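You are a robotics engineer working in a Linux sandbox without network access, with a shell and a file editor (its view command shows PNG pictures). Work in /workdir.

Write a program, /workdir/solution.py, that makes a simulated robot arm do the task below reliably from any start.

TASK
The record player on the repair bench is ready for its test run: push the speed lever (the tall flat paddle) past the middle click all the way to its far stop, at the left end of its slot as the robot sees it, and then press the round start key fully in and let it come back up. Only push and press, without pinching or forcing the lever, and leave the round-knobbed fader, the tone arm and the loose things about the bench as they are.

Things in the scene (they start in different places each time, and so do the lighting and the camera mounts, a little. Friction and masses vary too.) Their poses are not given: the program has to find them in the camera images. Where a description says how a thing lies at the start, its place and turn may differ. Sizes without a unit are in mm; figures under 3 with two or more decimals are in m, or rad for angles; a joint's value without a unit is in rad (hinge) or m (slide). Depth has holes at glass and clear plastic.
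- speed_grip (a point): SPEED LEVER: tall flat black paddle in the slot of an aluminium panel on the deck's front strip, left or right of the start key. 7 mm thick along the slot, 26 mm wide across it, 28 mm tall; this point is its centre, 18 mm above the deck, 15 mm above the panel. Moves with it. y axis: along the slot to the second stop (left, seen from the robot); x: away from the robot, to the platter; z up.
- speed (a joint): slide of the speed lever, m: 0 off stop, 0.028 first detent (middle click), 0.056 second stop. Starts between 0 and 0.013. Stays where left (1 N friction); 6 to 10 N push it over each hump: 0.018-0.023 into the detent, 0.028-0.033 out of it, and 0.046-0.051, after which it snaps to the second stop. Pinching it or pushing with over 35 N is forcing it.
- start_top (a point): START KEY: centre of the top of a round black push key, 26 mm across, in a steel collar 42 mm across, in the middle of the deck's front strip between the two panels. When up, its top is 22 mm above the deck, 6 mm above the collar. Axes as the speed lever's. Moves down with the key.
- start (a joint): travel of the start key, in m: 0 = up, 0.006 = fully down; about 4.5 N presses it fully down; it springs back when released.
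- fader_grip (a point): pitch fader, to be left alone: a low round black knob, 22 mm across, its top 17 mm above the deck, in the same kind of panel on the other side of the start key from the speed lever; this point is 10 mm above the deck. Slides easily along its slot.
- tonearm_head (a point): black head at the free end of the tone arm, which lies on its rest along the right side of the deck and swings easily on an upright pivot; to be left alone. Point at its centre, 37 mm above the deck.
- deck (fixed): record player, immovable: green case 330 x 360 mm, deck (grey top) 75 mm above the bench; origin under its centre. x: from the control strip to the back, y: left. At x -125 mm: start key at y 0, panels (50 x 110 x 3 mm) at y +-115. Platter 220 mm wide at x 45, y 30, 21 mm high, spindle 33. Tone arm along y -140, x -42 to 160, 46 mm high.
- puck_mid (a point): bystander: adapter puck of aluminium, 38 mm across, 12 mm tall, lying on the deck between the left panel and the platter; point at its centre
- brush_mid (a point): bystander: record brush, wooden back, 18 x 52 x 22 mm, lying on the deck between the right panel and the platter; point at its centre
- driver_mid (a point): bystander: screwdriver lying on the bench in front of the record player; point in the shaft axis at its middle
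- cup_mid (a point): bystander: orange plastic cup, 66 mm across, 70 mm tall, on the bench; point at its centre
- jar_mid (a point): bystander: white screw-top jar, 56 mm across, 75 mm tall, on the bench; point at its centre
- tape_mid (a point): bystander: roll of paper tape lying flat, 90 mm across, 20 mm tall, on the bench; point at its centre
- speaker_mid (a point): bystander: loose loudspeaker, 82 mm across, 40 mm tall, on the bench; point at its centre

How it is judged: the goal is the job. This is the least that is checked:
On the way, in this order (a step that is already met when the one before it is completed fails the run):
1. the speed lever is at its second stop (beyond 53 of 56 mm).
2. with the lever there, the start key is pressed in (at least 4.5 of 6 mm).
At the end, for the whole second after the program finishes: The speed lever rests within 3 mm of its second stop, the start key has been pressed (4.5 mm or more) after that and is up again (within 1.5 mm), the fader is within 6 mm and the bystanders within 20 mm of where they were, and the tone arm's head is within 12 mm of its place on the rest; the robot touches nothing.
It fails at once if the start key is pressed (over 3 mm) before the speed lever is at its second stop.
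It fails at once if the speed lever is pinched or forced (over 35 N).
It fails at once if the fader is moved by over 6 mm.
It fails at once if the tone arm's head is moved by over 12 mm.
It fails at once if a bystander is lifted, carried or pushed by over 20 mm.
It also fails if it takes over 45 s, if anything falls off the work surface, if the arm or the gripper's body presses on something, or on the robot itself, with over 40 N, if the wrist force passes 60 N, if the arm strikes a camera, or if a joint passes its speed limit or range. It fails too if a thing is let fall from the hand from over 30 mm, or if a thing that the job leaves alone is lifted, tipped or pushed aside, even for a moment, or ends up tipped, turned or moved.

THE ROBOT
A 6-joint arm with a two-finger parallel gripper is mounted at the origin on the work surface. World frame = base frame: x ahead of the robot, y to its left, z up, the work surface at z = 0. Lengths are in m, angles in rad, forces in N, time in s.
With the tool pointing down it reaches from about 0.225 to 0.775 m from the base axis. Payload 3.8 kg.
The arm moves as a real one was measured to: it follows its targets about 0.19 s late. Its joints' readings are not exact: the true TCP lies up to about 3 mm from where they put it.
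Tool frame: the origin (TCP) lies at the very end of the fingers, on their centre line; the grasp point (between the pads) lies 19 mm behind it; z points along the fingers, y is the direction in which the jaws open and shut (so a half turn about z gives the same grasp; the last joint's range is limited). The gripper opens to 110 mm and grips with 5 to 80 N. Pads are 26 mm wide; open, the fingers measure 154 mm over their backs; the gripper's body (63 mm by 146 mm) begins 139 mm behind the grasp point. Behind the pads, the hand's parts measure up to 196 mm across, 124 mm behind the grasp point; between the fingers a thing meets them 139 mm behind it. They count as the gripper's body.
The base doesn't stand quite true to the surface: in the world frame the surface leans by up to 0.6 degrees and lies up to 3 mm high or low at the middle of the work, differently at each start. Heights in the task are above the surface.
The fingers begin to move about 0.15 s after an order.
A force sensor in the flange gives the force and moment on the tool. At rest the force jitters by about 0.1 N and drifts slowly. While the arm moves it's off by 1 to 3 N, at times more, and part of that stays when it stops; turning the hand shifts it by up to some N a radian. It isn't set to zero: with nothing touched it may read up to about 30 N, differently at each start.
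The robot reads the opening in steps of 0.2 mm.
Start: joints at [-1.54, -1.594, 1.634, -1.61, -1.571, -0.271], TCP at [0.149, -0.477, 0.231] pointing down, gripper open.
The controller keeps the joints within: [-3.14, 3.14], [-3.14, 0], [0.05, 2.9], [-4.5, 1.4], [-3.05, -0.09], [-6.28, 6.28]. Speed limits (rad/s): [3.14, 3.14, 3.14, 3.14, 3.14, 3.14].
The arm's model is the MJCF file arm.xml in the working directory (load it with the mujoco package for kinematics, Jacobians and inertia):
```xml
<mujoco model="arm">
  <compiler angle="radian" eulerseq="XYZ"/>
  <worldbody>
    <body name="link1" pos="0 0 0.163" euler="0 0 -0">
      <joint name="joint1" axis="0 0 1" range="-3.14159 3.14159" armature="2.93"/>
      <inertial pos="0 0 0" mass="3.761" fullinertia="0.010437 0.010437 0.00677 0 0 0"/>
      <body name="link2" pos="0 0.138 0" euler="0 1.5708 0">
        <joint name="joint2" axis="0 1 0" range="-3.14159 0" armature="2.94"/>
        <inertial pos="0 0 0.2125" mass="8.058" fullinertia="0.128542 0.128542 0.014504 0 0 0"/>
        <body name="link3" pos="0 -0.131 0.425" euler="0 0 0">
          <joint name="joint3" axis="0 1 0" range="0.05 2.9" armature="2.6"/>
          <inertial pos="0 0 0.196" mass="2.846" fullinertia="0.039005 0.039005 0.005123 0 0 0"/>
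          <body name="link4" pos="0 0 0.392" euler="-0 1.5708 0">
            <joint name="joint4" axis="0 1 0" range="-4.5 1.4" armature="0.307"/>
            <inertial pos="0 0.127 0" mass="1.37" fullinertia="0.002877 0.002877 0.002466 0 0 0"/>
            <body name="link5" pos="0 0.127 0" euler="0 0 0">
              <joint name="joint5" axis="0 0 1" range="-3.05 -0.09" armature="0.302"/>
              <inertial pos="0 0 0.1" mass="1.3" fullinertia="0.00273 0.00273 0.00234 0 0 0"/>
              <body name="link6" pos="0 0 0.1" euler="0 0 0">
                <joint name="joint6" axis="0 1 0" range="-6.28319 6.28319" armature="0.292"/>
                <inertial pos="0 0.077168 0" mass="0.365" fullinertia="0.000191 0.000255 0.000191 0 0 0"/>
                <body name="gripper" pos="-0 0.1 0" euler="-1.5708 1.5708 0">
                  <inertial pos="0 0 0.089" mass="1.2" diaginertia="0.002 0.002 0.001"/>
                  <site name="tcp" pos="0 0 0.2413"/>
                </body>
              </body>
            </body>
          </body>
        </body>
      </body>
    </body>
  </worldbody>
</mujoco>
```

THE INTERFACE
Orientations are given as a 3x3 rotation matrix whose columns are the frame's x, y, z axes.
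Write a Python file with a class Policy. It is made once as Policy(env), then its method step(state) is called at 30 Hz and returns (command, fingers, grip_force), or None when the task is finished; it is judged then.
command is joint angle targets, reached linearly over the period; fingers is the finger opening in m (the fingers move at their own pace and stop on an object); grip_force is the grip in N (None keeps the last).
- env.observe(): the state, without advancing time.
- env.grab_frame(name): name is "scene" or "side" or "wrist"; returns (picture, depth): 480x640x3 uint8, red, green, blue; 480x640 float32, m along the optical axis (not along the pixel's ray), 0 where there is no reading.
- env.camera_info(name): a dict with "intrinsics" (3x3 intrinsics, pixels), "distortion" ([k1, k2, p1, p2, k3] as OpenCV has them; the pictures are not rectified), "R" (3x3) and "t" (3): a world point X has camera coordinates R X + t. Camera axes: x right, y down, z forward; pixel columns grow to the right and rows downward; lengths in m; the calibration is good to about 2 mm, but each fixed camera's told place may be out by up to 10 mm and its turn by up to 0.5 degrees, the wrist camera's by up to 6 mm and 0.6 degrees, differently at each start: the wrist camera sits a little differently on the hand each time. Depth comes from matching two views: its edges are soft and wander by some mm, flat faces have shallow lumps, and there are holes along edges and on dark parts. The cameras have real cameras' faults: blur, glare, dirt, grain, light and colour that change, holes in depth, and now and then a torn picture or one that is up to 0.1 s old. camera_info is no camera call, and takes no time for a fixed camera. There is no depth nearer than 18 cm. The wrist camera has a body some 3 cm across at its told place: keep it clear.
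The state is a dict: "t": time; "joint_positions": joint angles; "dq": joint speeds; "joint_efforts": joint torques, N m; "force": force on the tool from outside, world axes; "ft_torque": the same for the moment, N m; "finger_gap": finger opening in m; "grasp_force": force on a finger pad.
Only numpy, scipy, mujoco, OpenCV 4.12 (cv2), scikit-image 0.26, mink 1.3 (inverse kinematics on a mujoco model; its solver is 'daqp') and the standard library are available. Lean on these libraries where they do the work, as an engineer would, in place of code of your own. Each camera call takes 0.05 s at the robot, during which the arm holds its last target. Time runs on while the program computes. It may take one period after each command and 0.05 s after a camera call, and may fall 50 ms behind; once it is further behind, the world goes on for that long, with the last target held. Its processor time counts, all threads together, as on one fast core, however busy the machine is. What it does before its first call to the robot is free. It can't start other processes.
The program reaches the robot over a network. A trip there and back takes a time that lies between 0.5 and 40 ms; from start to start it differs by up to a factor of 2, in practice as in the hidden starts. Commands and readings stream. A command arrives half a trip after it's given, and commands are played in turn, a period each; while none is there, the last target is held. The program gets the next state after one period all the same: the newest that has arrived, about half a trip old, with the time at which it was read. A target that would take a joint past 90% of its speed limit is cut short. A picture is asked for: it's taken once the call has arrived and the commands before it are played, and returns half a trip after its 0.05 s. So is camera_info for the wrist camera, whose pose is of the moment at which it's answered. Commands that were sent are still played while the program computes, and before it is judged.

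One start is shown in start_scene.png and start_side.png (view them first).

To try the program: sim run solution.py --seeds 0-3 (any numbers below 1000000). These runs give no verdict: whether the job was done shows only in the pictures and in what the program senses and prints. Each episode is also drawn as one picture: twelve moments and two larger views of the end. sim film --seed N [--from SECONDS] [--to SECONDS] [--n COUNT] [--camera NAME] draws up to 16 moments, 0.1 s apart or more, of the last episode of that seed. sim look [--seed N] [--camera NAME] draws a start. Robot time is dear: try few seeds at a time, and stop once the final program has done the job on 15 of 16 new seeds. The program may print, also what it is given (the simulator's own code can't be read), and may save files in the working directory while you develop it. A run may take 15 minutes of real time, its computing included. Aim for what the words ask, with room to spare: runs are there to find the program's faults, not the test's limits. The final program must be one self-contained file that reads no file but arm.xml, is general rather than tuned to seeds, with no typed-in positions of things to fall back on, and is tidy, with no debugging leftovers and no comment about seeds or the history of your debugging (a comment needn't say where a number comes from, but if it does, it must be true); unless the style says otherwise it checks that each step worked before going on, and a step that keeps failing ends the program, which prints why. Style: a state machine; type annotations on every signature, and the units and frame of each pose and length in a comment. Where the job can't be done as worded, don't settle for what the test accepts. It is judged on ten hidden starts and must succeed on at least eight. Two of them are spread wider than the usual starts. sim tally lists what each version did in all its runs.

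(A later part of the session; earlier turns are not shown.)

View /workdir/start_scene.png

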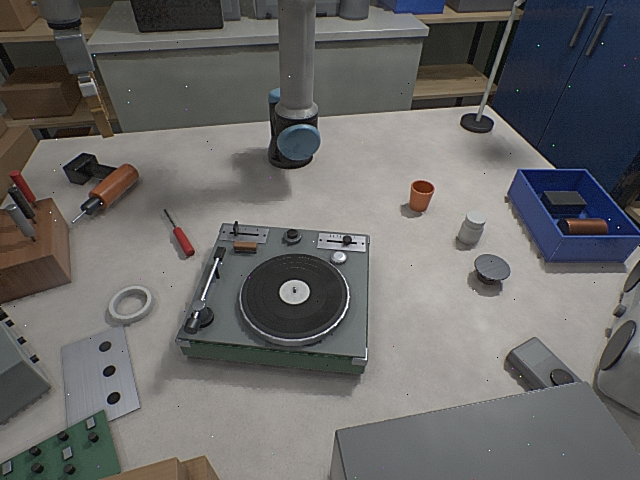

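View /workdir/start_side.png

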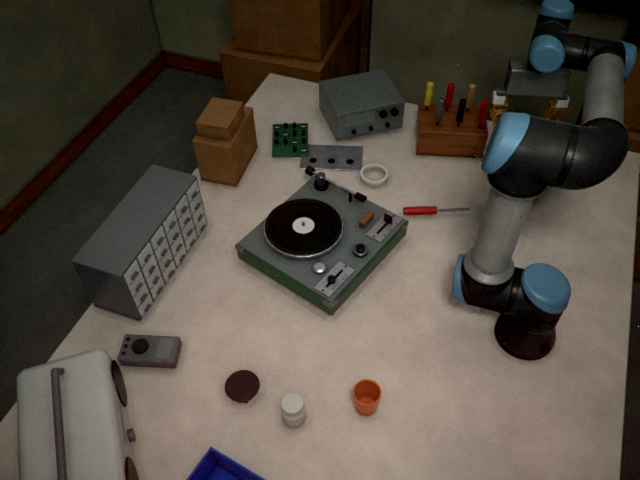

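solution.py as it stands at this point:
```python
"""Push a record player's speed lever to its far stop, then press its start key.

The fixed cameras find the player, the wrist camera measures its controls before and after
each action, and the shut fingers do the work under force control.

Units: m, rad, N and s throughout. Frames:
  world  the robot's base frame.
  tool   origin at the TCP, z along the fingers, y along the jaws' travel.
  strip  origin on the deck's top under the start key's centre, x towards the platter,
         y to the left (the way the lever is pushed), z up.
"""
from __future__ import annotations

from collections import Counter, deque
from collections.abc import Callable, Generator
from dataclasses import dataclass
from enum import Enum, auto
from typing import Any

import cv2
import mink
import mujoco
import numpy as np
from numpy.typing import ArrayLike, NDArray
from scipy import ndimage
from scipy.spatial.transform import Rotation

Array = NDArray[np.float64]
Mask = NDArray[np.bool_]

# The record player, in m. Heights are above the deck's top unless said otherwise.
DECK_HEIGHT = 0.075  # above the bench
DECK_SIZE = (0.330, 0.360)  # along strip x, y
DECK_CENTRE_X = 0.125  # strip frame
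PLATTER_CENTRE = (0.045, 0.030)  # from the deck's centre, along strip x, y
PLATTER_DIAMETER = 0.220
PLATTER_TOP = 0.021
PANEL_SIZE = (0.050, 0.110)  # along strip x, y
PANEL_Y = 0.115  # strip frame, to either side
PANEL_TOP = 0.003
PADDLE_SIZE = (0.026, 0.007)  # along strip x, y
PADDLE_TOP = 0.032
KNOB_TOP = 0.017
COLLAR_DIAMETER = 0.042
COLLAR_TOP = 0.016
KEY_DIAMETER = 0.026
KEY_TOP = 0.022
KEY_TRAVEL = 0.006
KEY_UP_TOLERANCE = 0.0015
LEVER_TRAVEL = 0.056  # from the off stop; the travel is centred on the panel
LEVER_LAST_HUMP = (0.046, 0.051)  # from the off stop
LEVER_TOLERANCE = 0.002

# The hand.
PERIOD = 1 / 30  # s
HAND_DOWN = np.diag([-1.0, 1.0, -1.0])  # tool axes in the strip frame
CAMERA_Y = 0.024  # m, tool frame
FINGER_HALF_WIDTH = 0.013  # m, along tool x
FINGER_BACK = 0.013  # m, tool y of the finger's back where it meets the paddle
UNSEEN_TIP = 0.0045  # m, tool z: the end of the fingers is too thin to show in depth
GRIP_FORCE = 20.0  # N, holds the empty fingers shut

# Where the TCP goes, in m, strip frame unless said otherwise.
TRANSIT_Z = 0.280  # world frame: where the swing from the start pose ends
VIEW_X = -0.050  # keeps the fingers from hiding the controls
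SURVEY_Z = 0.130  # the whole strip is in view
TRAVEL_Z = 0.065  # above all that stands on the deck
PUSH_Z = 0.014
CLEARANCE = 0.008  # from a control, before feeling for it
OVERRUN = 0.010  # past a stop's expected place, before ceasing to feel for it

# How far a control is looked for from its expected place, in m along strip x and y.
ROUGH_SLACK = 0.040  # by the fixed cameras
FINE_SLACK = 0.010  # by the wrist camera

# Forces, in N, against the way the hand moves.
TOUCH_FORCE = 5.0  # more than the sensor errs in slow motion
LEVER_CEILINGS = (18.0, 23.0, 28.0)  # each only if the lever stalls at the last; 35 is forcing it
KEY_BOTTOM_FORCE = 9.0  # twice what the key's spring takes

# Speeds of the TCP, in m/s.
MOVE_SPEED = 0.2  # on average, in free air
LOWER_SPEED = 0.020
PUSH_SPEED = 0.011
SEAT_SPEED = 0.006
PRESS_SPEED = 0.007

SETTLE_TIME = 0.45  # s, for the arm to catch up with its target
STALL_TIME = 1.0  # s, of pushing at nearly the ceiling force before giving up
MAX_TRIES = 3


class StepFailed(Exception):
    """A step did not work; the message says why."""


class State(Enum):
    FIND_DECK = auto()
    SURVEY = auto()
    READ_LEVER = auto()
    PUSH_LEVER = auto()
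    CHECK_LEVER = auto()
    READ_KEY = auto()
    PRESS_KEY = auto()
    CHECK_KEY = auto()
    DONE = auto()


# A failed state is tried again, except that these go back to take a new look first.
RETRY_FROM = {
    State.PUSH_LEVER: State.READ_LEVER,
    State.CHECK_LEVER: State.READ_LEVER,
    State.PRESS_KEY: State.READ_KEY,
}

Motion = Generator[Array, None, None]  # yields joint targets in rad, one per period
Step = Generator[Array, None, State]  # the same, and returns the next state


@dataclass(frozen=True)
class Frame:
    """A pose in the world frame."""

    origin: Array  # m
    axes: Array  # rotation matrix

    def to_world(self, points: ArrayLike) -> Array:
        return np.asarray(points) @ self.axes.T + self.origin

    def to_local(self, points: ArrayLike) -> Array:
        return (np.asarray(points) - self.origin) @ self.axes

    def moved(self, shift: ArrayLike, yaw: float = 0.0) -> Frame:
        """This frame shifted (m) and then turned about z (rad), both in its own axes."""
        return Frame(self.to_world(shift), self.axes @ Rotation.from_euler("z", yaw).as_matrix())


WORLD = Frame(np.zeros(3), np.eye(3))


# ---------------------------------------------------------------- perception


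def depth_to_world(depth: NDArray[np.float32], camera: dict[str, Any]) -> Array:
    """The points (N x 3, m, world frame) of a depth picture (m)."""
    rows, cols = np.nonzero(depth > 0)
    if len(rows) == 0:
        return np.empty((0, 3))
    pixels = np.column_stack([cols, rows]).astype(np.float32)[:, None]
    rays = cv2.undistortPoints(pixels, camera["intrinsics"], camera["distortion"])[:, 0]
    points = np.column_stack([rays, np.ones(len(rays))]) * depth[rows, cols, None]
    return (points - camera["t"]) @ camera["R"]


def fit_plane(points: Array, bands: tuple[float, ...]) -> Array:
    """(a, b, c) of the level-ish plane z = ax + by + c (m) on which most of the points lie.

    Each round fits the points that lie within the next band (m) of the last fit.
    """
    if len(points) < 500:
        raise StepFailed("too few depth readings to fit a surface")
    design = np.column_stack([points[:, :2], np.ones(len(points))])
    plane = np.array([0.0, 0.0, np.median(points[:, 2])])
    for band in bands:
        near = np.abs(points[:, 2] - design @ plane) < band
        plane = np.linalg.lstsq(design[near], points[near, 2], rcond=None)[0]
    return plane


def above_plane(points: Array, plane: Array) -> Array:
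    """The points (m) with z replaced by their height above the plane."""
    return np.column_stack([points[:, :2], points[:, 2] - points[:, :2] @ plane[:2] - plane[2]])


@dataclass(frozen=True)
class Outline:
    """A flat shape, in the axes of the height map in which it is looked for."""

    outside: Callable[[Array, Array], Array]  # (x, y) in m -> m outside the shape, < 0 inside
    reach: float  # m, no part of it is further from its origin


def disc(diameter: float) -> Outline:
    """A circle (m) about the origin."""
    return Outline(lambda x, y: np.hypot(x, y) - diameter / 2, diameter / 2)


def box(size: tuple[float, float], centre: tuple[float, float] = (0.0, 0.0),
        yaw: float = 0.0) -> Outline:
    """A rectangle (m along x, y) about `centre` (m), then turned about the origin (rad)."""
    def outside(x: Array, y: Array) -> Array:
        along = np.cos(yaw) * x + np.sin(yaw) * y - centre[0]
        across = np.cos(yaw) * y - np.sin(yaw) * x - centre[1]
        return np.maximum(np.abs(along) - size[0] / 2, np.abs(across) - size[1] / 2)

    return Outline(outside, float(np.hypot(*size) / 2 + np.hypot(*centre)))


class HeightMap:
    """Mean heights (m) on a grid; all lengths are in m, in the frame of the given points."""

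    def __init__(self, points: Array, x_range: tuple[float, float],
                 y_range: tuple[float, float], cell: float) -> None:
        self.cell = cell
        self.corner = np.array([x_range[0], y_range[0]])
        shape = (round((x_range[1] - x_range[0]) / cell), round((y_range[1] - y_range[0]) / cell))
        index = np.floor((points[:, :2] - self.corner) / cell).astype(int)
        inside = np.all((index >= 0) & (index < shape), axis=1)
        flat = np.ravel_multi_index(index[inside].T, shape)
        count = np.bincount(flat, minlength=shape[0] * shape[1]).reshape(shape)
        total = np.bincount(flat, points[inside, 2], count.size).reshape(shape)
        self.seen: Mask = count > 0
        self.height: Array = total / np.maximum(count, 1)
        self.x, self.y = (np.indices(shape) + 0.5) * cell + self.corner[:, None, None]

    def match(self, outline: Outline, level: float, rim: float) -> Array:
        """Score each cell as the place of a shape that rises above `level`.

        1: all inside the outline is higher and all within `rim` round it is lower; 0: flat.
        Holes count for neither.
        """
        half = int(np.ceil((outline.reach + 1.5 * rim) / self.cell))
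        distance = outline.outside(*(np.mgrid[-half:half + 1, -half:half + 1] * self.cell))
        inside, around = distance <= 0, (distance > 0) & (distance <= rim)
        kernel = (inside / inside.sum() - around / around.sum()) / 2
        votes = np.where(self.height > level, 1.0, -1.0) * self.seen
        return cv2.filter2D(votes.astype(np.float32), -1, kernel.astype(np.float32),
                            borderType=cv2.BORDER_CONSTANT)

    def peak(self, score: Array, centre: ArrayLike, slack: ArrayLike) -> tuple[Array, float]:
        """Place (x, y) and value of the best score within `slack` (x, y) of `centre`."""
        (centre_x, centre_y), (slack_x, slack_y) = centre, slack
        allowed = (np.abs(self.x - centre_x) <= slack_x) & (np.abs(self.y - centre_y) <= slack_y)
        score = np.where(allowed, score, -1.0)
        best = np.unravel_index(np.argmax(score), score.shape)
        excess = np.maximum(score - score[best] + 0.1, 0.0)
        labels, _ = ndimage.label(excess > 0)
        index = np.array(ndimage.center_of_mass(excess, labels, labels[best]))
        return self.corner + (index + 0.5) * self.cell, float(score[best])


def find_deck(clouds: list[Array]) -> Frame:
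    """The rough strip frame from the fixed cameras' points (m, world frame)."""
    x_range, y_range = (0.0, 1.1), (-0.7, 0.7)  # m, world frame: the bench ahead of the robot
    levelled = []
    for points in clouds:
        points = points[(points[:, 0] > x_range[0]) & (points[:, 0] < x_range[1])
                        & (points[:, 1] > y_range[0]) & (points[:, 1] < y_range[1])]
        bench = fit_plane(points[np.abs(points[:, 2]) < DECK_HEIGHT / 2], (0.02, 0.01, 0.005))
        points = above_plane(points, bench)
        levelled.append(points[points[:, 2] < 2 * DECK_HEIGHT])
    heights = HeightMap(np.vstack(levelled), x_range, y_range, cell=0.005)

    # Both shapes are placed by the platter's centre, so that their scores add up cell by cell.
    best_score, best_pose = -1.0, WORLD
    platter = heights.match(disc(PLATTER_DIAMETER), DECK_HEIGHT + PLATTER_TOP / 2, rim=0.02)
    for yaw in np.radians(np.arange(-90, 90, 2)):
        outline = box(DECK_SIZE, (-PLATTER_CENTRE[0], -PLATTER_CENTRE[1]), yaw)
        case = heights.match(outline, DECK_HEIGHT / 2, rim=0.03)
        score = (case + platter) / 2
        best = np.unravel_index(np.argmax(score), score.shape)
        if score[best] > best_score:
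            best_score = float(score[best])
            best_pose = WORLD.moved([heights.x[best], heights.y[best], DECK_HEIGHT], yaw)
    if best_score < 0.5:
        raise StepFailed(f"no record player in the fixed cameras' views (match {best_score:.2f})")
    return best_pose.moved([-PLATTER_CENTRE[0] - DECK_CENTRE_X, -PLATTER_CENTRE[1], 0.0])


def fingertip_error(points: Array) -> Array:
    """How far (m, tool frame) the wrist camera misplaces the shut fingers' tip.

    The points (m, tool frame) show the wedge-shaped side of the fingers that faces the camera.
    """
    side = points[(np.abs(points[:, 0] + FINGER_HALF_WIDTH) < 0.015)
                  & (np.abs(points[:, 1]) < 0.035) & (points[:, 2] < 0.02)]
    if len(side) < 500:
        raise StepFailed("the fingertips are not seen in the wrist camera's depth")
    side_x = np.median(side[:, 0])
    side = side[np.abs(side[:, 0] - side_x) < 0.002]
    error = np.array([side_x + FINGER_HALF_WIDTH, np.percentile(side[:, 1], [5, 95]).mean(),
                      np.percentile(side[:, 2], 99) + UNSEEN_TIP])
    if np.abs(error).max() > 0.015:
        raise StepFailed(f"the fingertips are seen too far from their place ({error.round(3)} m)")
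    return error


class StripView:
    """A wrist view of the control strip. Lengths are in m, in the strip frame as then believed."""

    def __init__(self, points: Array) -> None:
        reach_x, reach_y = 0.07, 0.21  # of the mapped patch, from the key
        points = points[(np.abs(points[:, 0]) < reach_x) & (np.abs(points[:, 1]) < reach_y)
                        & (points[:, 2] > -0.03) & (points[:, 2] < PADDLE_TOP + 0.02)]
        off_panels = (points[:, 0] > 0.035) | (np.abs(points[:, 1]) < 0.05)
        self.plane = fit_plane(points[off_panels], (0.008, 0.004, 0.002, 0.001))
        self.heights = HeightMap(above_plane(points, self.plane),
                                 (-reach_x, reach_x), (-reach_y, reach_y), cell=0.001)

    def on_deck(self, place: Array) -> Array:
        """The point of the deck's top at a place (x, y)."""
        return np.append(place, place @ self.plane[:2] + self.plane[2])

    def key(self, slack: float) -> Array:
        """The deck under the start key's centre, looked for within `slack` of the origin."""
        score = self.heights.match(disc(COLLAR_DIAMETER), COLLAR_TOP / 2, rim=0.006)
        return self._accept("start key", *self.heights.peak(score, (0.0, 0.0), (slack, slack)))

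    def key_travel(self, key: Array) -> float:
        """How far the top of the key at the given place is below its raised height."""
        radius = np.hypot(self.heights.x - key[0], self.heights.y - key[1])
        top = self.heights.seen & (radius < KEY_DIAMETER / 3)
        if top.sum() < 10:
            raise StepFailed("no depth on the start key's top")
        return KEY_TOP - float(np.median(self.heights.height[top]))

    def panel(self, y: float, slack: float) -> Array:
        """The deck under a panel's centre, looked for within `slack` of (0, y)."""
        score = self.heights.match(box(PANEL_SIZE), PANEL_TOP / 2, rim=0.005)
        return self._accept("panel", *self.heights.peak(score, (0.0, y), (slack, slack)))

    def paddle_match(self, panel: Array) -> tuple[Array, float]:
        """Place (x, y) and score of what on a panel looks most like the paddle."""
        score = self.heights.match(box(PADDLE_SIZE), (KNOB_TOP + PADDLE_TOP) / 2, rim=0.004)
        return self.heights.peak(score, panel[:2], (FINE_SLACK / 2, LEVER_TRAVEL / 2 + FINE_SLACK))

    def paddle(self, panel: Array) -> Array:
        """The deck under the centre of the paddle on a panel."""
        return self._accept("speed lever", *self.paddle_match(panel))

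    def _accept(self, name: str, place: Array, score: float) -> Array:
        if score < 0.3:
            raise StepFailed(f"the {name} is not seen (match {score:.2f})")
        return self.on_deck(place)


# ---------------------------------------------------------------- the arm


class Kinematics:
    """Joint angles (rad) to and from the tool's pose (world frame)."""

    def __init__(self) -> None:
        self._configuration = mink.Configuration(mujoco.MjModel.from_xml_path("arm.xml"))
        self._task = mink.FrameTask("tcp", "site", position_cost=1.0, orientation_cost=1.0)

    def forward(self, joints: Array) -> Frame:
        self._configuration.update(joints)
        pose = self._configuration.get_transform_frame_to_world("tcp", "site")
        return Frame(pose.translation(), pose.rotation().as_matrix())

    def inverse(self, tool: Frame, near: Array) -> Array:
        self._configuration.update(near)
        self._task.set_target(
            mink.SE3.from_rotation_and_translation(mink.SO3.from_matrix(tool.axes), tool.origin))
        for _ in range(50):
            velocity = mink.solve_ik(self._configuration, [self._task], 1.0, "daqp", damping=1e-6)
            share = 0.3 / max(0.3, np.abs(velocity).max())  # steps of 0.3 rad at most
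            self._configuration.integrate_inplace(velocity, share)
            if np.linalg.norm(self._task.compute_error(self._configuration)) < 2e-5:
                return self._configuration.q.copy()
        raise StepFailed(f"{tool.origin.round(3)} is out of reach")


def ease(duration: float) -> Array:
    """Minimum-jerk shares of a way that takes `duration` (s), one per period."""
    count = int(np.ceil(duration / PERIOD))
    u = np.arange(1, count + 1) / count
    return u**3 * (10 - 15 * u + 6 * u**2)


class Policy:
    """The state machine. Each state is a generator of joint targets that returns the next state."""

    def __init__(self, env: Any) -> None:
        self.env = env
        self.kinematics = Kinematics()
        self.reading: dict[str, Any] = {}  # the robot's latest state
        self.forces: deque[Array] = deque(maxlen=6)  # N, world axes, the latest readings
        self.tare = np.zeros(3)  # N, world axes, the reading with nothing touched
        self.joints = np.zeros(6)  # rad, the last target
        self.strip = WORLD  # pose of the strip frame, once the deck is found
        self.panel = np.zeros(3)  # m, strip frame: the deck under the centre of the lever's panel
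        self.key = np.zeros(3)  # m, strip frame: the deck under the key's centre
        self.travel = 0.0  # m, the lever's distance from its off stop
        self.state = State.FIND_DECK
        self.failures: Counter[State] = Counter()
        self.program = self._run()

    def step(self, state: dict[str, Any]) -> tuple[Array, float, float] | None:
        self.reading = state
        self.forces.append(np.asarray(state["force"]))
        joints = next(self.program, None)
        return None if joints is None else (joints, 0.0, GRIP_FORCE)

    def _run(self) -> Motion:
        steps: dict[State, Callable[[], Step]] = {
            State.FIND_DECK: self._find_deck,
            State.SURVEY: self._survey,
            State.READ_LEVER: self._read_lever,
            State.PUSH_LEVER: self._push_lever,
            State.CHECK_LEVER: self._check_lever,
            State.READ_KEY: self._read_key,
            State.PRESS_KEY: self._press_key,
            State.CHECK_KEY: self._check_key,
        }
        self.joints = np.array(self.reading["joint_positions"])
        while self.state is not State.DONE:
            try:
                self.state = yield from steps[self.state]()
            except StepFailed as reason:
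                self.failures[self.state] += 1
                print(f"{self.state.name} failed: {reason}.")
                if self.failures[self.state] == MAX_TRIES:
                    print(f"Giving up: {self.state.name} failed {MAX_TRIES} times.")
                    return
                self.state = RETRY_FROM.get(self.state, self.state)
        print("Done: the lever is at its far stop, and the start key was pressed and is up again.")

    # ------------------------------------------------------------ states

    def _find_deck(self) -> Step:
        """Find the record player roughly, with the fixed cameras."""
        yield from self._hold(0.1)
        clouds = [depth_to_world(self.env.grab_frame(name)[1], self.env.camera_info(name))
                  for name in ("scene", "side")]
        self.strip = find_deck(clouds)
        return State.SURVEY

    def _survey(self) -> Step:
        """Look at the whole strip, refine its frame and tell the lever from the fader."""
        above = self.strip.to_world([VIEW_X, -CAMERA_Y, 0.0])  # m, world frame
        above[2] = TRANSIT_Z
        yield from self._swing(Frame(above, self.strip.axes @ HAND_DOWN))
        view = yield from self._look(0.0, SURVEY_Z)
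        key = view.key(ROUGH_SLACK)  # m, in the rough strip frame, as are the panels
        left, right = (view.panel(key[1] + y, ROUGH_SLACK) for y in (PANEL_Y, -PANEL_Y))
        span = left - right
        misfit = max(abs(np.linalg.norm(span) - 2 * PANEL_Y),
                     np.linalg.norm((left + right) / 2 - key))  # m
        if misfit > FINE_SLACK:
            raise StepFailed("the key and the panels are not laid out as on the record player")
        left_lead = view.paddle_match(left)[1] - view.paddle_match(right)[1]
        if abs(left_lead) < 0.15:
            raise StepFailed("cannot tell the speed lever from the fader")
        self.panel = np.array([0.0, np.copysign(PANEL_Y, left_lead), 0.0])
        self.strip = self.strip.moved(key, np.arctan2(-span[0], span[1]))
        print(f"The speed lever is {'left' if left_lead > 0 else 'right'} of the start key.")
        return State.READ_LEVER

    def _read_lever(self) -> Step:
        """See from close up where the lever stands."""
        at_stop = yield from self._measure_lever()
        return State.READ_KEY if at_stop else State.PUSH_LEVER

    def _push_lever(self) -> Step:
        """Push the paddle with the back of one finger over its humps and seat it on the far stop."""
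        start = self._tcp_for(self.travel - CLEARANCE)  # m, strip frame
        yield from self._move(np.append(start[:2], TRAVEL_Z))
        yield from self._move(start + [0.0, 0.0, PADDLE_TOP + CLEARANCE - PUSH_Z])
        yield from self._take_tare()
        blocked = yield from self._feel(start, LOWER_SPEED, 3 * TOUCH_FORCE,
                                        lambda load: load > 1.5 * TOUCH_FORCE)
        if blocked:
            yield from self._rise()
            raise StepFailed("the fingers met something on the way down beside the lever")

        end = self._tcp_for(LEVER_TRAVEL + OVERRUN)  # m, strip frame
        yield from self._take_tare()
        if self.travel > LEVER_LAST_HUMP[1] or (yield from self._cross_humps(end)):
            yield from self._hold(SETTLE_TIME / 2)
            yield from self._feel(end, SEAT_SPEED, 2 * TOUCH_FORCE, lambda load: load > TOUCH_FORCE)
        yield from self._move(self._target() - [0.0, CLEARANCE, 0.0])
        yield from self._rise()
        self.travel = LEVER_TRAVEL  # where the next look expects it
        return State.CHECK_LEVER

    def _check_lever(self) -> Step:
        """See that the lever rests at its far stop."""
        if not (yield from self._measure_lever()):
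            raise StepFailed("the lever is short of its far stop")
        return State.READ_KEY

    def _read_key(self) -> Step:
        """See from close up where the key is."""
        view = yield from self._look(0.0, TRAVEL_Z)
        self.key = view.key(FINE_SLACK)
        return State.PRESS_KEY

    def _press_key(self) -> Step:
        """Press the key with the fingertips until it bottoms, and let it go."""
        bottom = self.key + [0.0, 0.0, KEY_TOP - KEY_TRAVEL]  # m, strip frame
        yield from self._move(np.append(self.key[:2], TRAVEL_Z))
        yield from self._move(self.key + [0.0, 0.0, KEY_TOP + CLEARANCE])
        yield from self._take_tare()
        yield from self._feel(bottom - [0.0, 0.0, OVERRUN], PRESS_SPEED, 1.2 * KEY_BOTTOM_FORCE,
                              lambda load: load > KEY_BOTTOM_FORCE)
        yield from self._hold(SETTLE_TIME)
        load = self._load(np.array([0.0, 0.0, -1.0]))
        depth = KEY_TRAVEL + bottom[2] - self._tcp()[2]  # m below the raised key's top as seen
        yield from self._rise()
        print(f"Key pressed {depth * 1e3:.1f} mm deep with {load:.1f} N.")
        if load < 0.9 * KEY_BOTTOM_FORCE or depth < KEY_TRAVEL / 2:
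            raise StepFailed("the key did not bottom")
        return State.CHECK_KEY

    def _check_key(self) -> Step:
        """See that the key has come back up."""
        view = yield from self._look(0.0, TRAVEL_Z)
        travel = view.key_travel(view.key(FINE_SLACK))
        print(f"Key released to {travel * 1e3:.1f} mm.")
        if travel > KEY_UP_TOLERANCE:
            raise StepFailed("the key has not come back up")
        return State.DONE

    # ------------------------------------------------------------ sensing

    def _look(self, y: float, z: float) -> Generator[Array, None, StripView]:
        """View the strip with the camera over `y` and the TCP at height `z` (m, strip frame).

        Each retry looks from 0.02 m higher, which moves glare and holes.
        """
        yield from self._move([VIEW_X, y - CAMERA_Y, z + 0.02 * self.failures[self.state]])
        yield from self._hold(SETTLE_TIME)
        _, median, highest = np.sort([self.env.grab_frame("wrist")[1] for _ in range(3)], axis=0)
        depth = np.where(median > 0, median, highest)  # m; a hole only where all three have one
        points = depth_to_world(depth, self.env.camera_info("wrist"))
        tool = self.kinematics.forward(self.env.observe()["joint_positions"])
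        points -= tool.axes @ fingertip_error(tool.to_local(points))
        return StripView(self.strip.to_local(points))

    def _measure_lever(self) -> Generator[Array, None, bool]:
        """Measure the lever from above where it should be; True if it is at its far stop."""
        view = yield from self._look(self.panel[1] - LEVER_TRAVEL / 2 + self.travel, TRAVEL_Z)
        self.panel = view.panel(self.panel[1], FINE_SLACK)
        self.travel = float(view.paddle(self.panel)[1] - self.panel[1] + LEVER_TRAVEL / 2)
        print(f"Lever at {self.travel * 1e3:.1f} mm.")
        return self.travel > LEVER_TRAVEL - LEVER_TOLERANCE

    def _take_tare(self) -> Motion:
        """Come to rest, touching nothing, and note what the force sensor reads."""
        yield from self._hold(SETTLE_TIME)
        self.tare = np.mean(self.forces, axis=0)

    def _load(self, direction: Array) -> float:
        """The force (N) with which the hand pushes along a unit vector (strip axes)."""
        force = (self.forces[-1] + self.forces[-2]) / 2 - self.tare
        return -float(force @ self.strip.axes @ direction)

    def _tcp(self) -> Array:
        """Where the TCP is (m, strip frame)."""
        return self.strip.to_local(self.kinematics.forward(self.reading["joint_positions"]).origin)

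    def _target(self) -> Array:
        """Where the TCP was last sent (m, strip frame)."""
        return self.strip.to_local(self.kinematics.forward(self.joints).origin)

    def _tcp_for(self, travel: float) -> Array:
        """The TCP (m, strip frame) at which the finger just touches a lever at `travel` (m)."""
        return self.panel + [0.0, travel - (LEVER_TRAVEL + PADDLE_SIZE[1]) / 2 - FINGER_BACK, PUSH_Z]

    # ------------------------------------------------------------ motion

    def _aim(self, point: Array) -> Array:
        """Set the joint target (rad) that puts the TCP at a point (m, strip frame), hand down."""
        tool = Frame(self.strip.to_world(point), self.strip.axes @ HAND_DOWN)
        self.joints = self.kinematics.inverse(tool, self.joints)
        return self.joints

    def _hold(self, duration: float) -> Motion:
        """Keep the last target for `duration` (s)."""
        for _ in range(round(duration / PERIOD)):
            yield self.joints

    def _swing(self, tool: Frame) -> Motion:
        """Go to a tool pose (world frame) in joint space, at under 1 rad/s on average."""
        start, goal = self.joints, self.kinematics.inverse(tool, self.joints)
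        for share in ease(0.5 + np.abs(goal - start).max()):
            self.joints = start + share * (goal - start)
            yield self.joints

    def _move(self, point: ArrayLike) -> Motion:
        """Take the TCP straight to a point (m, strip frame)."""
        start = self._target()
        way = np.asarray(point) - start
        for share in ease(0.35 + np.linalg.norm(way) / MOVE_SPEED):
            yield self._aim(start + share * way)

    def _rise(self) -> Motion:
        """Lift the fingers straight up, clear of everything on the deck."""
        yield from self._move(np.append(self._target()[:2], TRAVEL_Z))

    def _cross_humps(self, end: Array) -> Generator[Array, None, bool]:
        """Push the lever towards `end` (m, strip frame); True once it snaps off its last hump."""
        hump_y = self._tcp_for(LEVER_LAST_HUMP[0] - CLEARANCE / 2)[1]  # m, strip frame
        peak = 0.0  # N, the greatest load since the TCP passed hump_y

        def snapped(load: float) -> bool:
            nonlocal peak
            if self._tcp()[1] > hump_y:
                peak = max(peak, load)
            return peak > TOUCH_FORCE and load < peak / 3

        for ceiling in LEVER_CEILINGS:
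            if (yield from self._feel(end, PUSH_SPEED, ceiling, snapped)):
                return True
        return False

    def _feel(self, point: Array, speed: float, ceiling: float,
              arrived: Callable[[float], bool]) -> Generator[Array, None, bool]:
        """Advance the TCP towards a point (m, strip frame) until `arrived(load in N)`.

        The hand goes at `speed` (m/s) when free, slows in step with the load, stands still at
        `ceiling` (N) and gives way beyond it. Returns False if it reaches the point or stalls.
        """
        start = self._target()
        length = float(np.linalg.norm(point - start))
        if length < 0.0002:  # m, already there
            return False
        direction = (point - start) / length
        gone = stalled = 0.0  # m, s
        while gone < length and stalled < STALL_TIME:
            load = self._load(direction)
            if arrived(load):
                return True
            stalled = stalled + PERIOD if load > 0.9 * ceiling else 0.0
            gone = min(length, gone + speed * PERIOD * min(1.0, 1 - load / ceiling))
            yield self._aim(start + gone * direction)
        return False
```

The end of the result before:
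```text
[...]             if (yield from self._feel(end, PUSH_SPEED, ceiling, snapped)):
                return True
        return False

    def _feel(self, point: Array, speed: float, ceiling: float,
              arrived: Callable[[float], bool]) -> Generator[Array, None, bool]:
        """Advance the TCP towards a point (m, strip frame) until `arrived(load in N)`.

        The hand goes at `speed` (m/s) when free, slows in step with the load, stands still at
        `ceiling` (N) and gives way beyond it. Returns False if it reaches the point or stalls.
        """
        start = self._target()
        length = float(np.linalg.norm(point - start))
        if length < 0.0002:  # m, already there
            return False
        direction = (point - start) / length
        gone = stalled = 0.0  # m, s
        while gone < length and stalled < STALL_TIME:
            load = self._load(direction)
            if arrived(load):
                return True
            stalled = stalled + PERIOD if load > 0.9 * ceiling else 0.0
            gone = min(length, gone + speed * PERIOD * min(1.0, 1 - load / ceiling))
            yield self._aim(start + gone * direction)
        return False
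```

```bash
cd /workdir; python - <<'E'
s=open('solution.py').read()
def rep(a,b):
    global s
    assert s.count(a)==1,(s.count(a),a)
    s=s.replace(a,b)
rep("the end of the fingers is too thin to show in depth","how far the fingers reach past their end as seen in depth")
rep("PUSH_Z = 0.014\n","PUSH_Z = 0.014  # half-way down the paddle, well clear of the panel\n")
rep("# by the fixed cameras","# while only the fixed cameras have placed the deck");rep("# by the wrist camera","# once the wrist camera has")
rep("# each only if the lever stalls at the last; 35 is forcing it","# raised only when the lever stalls; 35 is forcing it")
rep("    return Outline(lambda x, y: np.hypot(x, y) - diameter / 2, diameter / 2)","""    def outside(x: Array, y: Array) -> Array:
        return np.hypot(x, y) - diameter / 2

    return Outline(outside, diameter / 2)""")
rep('''class Policy:''','''def above(limit: float) -> Callable[[float], bool]:
    """A test of whether a load (N) exceeds `limit` (N)."""
    def exceeded(load: float) -> bool:
        return load > limit

    return exceeded


class Policy:''')
s=s.replace("def above(limit","def load_over(limit")
rep(""",
                                        lambda load: load > 1.5 * TOUCH_FORCE)""",", load_over(1.5 * TOUCH_FORCE))")
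rep("lambda load: load > TOUCH_FORCE","load_over(TOUCH_FORCE)")
rep("lambda load: load > KEY_BOTTOM_FORCE","load_over(KEY_BOTTOM_FORCE)")
rep('''    def to_world(self, points: ArrayLike) -> Array:
''','''    def to_world(self, points: ArrayLike) -> Array:
        """Points (m) from this frame to the world frame."""
''')
rep('''    def to_local(self, points: ArrayLike) -> Array:
''','''    def to_local(self, points: ArrayLike) -> Array:
        """Points (m) from the world frame to this frame."""
''')
rep('''float, float] | None:
''','''float, float] | None:
        """Joint targets (rad), finger opening (m) and grip (N), or None when finished."""
''')
open('solution.py','w').write(s)
E
grep -n lambda solution.py; awk 'length>104' solution.py; sim run solution.py --seeds 100-107
```

```text
        blocked = yield from self._feel(start, LOWER_SPEED, 3 * TOUCH_FORCE, load_over(1.5 * TOUCH_FORCE))
seed 100: ran (28.91 s, 0.76 s of it while the program computed)
  peaks (forces smoothed over 0.04 s; joint_speed as a share of its limit): {'wrist_N': 14.62, 'joint_speed': 0.42}
  printed:
    The speed lever is left of the start key.
    Lever at 5.0 mm.
    Lever at 56.0 mm.
    Key pressed 6.1 mm deep with 13.8 N.
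    Key released to 0.1 mm.
    Done: the lever is at its far stop, and the start key was pressed and is up again.
seed 101: ran (29.81 s, 0.74 s of it while the program computed)
  peaks (forces smoothed over 0.04 s; joint_speed as a share of its limit): {'wrist_N': 16.95, 'joint_speed': 0.42}
  printed:
    The speed lever is right of the start key.
    Lever at 0.9 mm.
    Lever at 55.6 mm.
    Key pressed 6.1 mm deep with 14.6 N.
    Key released to -0.2 mm.
    Done: the lever is at its far stop, and the start key was pressed and is up again.
seed 102: ran (29.27 s, 0.68 s of it while the program computed)
  peaks (forces smoothed over 0.04 s; joint_speed as a share of its limit): {'wrist_N': 15.34, 'joint_speed': 0.42}
  printed:
    The speed lever is right of the start key.
    Lever at 2.3 mm.
    Lever at 56.2 mm.
    Key pressed 6.5 mm deep with 14.5 N.
    Key released to -0.1 mm.
    Done: the lever is at its far stop, and the start key was pressed and is up again.
seed 103: ran (31.01 s, 0.71 s of it while the program computed)
  peaks (forces smoothed over 0.04 s; joint_speed as a share of its limit): {'wrist_N': 22.75, 'joint_speed': 0.42}
  printed:
    The speed lever is left of the start key.
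    Lever at 13.0 mm.
    Lever at 56.2 mm.
    Key pressed 5.8 mm deep with 15.0 N.
    Key released to -0.1 mm.
    Done: the lever is at its far stop, and the start key was pressed and is up again.
seed 104: ran (28.96 s, 0.72 s of it while the program computed)
  peaks (forces smoothed over 0.04 s; joint_speed as a share of its limit): {'wrist_N': 17.21, 'joint_speed': 0.41}
  printed:
    The speed lever is left of the start key.
    Lever at 5.3 mm.
    Lever at 56.3 mm.
    Key pressed 5.8 mm deep with 14.5 N.
    Key released to -0.1 mm.
    Done: the lever is at its far stop, and the start key was pressed and is up again.
seed 105: ran (29.31 s, 0.72 s of it while the program computed)
  peaks (forces smoothed over 0.04 s; joint_speed as a share of its limit): {'wrist_N': 16.5, 'joint_speed': 0.43}
  printed:
    The speed lever is right of the start key.
    Lever at 1.8 mm.
    Lever at 55.5 mm.
    Key pressed 8.6 mm deep with 15.5 N.
    Key released to -0.1 mm.
    Done: the lever is at its far stop, and the start key was pressed and is up again.
seed 106: ran (28.45 s, 0.78 s of it while the program computed)
  peaks (forces smoothed over 0.04 s; joint_speed as a share of its limit): {'wrist_N': 17.45, 'joint_speed': 0.37}
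  printed:
    The speed lever is left of the start key.
    Lever at 9.3 mm.
    Lever at 55.9 mm.
    Key pressed 7.5 mm deep with 15.1 N.
    Key released to 0.0 mm.
    Done: the lever is at its far stop, and the start key was pressed and is up again.
seed 107: ran (28.9 s, 0.69 s of it while the program computed)
  peaks (forces smoothed over 0.04 s; joint_speed as a share of its limit): {'wrist_N': 16.92, 'joint_speed': 0.39}
  printed:
    The speed lever is right of the start key.
    Lever at 2.6 mm.
    Lever at 55.7 mm.
    Key pressed 7.3 mm deep with 15.4 N.
    Key released to -0.1 mm.
    Done: the lever is at its far stop, and the start key was pressed and is up again.
seed 100 drawn, picture: /workdir/pics/film_25_100.png
seed 101 drawn, picture: /workdir/pics/film_25_101.png
seed 102 drawn, picture: /workdir/pics/film_25_102.png
seed 103 drawn, picture: /workdir/pics/film_25_103.png
seed 104 drawn, picture: /workdir/pics/film_25_104.png
seed 105 drawn, picture: /workdir/pics/film_25_105.png
seed 106 drawn, picture: /workdir/pics/film_25_106.png
seed 107 drawn, picture: /workdir/pics/film_25_107.png
8 run
```

```bash
cd /workdir; sim run solution.py --seeds 108-115 | grep -v drawn; sim tally; python -c "
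import cv2,numpy as np,glob
fs=[glob.glob(f'pics/film_*_{s}.png')[0] for s in range(100,116)]
ims=[cv2.resize(cv2.imread(f)[675:,:600],(480,360),interpolation=3) for f in fs]
cv2.imwrite('m.png',np.vstack([np.hstack(ims[i:i+4]) for i in range(0,16,4)]))
ims=[np.hstack([cv2.imread(f)[:225,:300],cv2.imread(f)[450:675,900:]]) for f in fs]
cv2.imwrite('m2.png',np.vstack([np.hstack((ims+[ims[0]*0]*2)[i:i+3]) for i in range(0,18,3)]))"
```

View /workdir/m.png

View /workdir/m2.png

```text
seed 108: ran (30.53 s, 0.75 s of it while the program computed)
  peaks (forces smoothed over 0.04 s; joint_speed as a share of its limit): {'wrist_N': 21.77, 'joint_speed': 0.43}
  printed:
    The speed lever is right of the start key.
    Lever at 8.2 mm.
    Lever at 55.5 mm.
    Key pressed 6.2 mm deep with 15.4 N.
    Key released to -0.1 mm.
    Done: the lever is at its far stop, and the start key was pressed and is up again.
seed 109: ran (30.04 s, 0.76 s of it while the program computed)
  peaks (forces smoothed over 0.04 s; joint_speed as a share of its limit): {'wrist_N': 17.94, 'joint_speed': 0.41}
  printed:
    The speed lever is left of the start key.
    Lever at 3.1 mm.
    Lever at 56.5 mm.
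    Key pressed 7.0 mm deep with 15.7 N.
    Key released to -0.1 mm.
    Done: the lever is at its far stop, and the start key was pressed and is up again.
seed 110: ran (31.02 s, 0.75 s of it while the program computed)
  peaks (forces smoothed over 0.04 s; joint_speed as a share of its limit): {'wrist_N': 22.92, 'joint_speed': 0.41}
  printed:
    The speed lever is left of the start key.
    Lever at 12.5 mm.
    Lever at 56.5 mm.
    Key pressed 7.8 mm deep with 14.1 N.
    Key released to 0.0 mm.
    Done: the lever is at its far stop, and the start key was pressed and is up again.
seed 111: ran (28.39 s, 0.76 s of it while the program computed)
  peaks (forces smoothed over 0.04 s; joint_speed as a share of its limit): {'wrist_N': 16.45, 'joint_speed': 0.4}
  printed:
    The speed lever is left of the start key.
    Lever at 10.4 mm.
    Lever at 55.8 mm.
    Key pressed 6.7 mm deep with 15.8 N.
    Key released to -0.1 mm.
    Done: the lever is at its far stop, and the start key was pressed and is up again.
seed 112: ran (28.26 s, 0.68 s of it while the program computed)
  peaks (forces smoothed over 0.04 s; joint_speed as a share of its limit): {'wrist_N': 15.69, 'joint_speed': 0.43}
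  printed:
    The speed lever is left of the start key.
    Lever at 12.4 mm.
    Lever at 55.9 mm.
    Key pressed 6.8 mm deep with 15.1 N.
    Key released to -0.0 mm.
    Done: the lever is at its far stop, and the start key was pressed and is up again.
seed 113: ran (28.94 s, 0.67 s of it while the program computed)
  peaks (forces smoothed over 0.04 s; joint_speed as a share of its limit): {'wrist_N': 16.38, 'joint_speed': 0.39}
  printed:
    The speed lever is right of the start key.
    Lever at 4.0 mm.
    Lever at 56.6 mm.
    Key pressed 6.8 mm deep with 15.4 N.
    Key released to -0.1 mm.
    Done: the lever is at its far stop, and the start key was pressed and is up again.
seed 114: ran (28.02 s, 0.6 s of it while the program computed)
  peaks (forces smoothed over 0.04 s; joint_speed as a share of its limit): {'wrist_N': 15.53, 'joint_speed': 0.39}
  printed:
    The speed lever is left of the start key.
    Lever at 10.5 mm.
    Lever at 56.5 mm.
    Key pressed 6.0 mm deep with 14.0 N.
    Key released to -0.2 mm.
    Done: the lever is at its far stop, and the start key was pressed and is up again.
seed 115: ran (28.26 s, 0.68 s of it while the program computed)
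  peaks (forces smoothed over 0.04 s; joint_speed as a share of its limit): {'wrist_N': 16.38, 'joint_speed': 0.37}
  printed:
    The speed lever is right of the start key.
    Lever at 7.4 mm.
    Lever at 55.9 mm.
    Key pressed 7.5 mm deep with 15.3 N.
    Key released to -0.1 mm.
    Done: the lever is at its far stop, and the start key was pressed and is up again.
8 run
version 1, dev/cap0.py: 2 runs, on seeds 1-2; peak wrist force 0 N, highest fall 0 mm, largest shift of a thing to be left alone 0 mm
version 2, dev/cap1.py: 3 runs, on seeds 4-6; peak wrist force 2 N, highest fall 0 mm, largest shift of a thing to be left alone 0 mm
version 3, dev/logged.py: 1 runs, on seeds 6; peak wrist force 17 N, highest fall 0 mm, largest shift of a thing to be left alone 0 mm
version 4, dev/logged.py: 1 runs, on seeds 6; peak wrist force 22 N, highest fall 0 mm, largest shift of a thing to be left alone 0 mm
version 5, dev/logged.py: 1 runs, on seeds 6; peak wrist force 26 N, highest fall 0 mm, largest shift of a thing to be left alone 0 mm
version 6, dev/logged.py: 4 runs, on seeds 1-4; peak wrist force 24 N, highest fall 0 mm, largest shift of a thing to be left alone 0 mm
version 7, dev/logged.py: 1 runs, on seeds 6; peak wrist force 17 N, highest fall 0 mm, largest shift of a thing to be left alone 0 mm
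version 8, dev/logged.py: 1 runs, on seeds 5; peak wrist force 30 N, highest fall 0 mm, largest shift of a thing to be left alone 0 mm
version 9, dev/logged.py: 3 runs, on seeds 34,37,45; peak wrist force 17 N, highest fall 0 mm, largest shift of a thing to be left alone 0 mm
version 10, solution.py as it stands: 16 runs, on seeds 100-115; peak wrist force 23 N, highest fall 0 mm, largest shift of a thing to be left alone 0 mm
```

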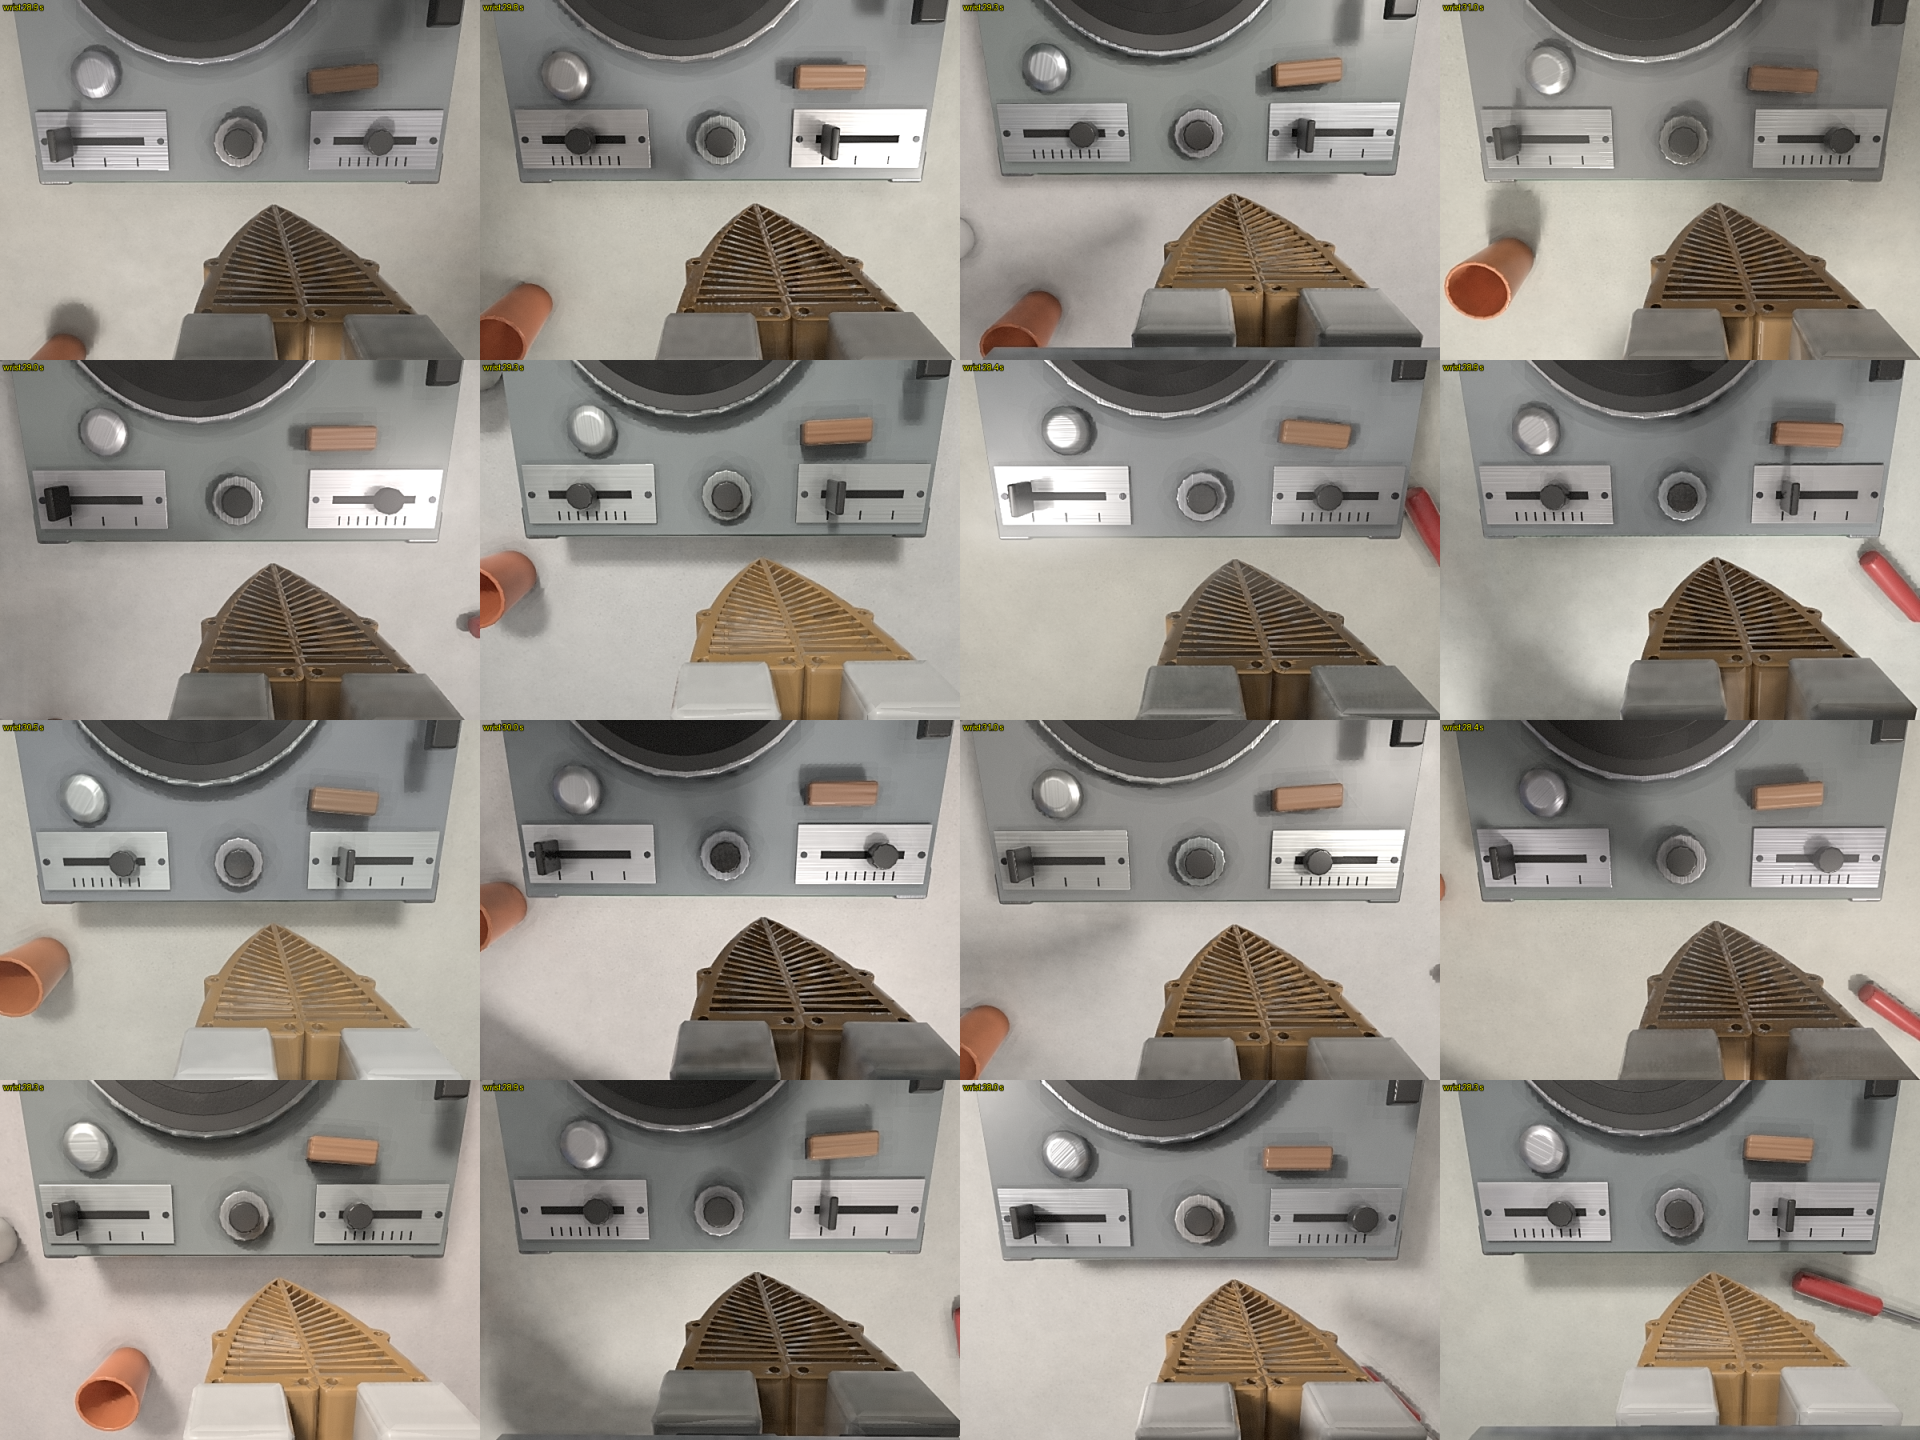

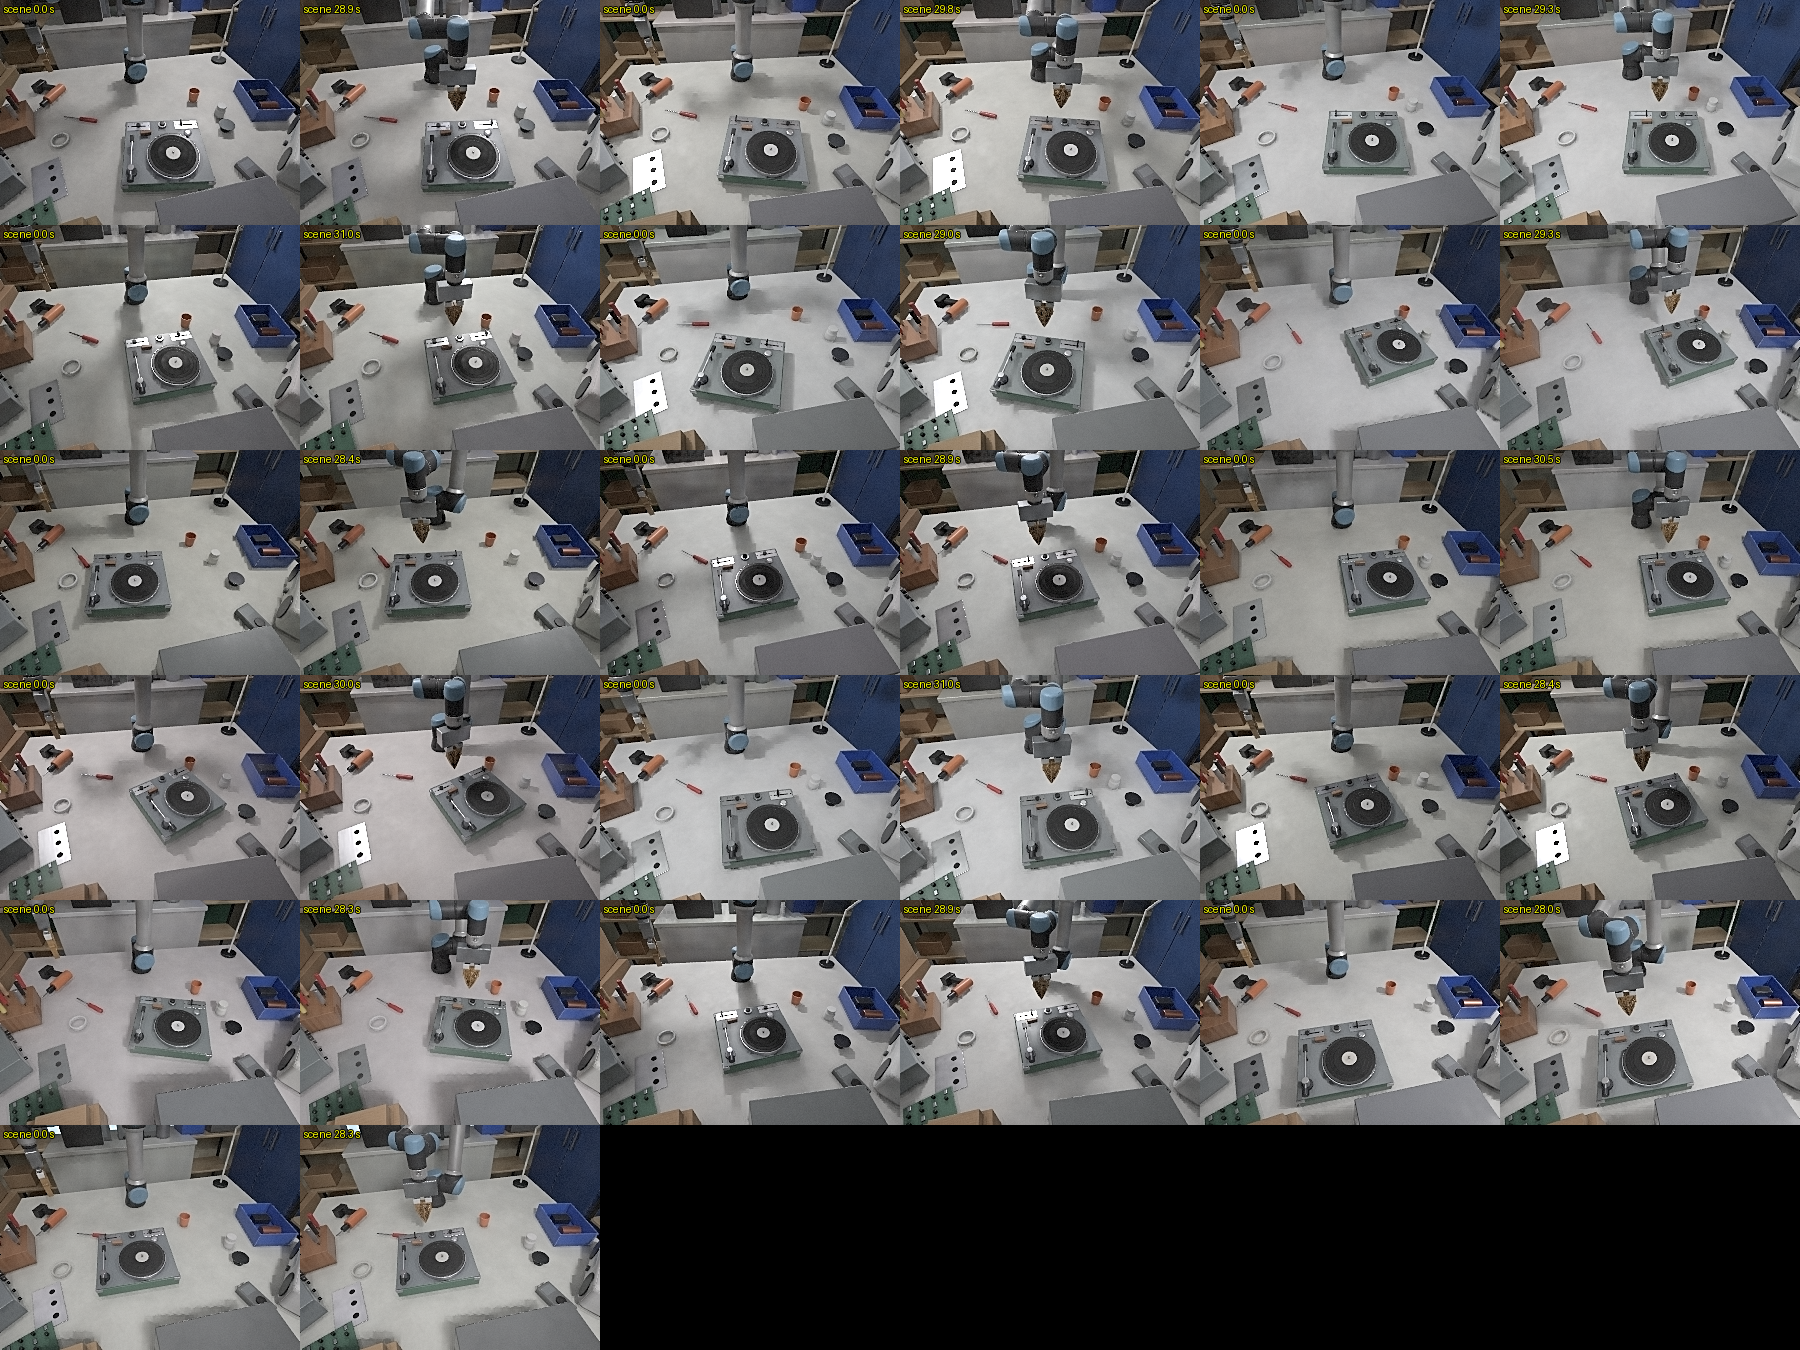

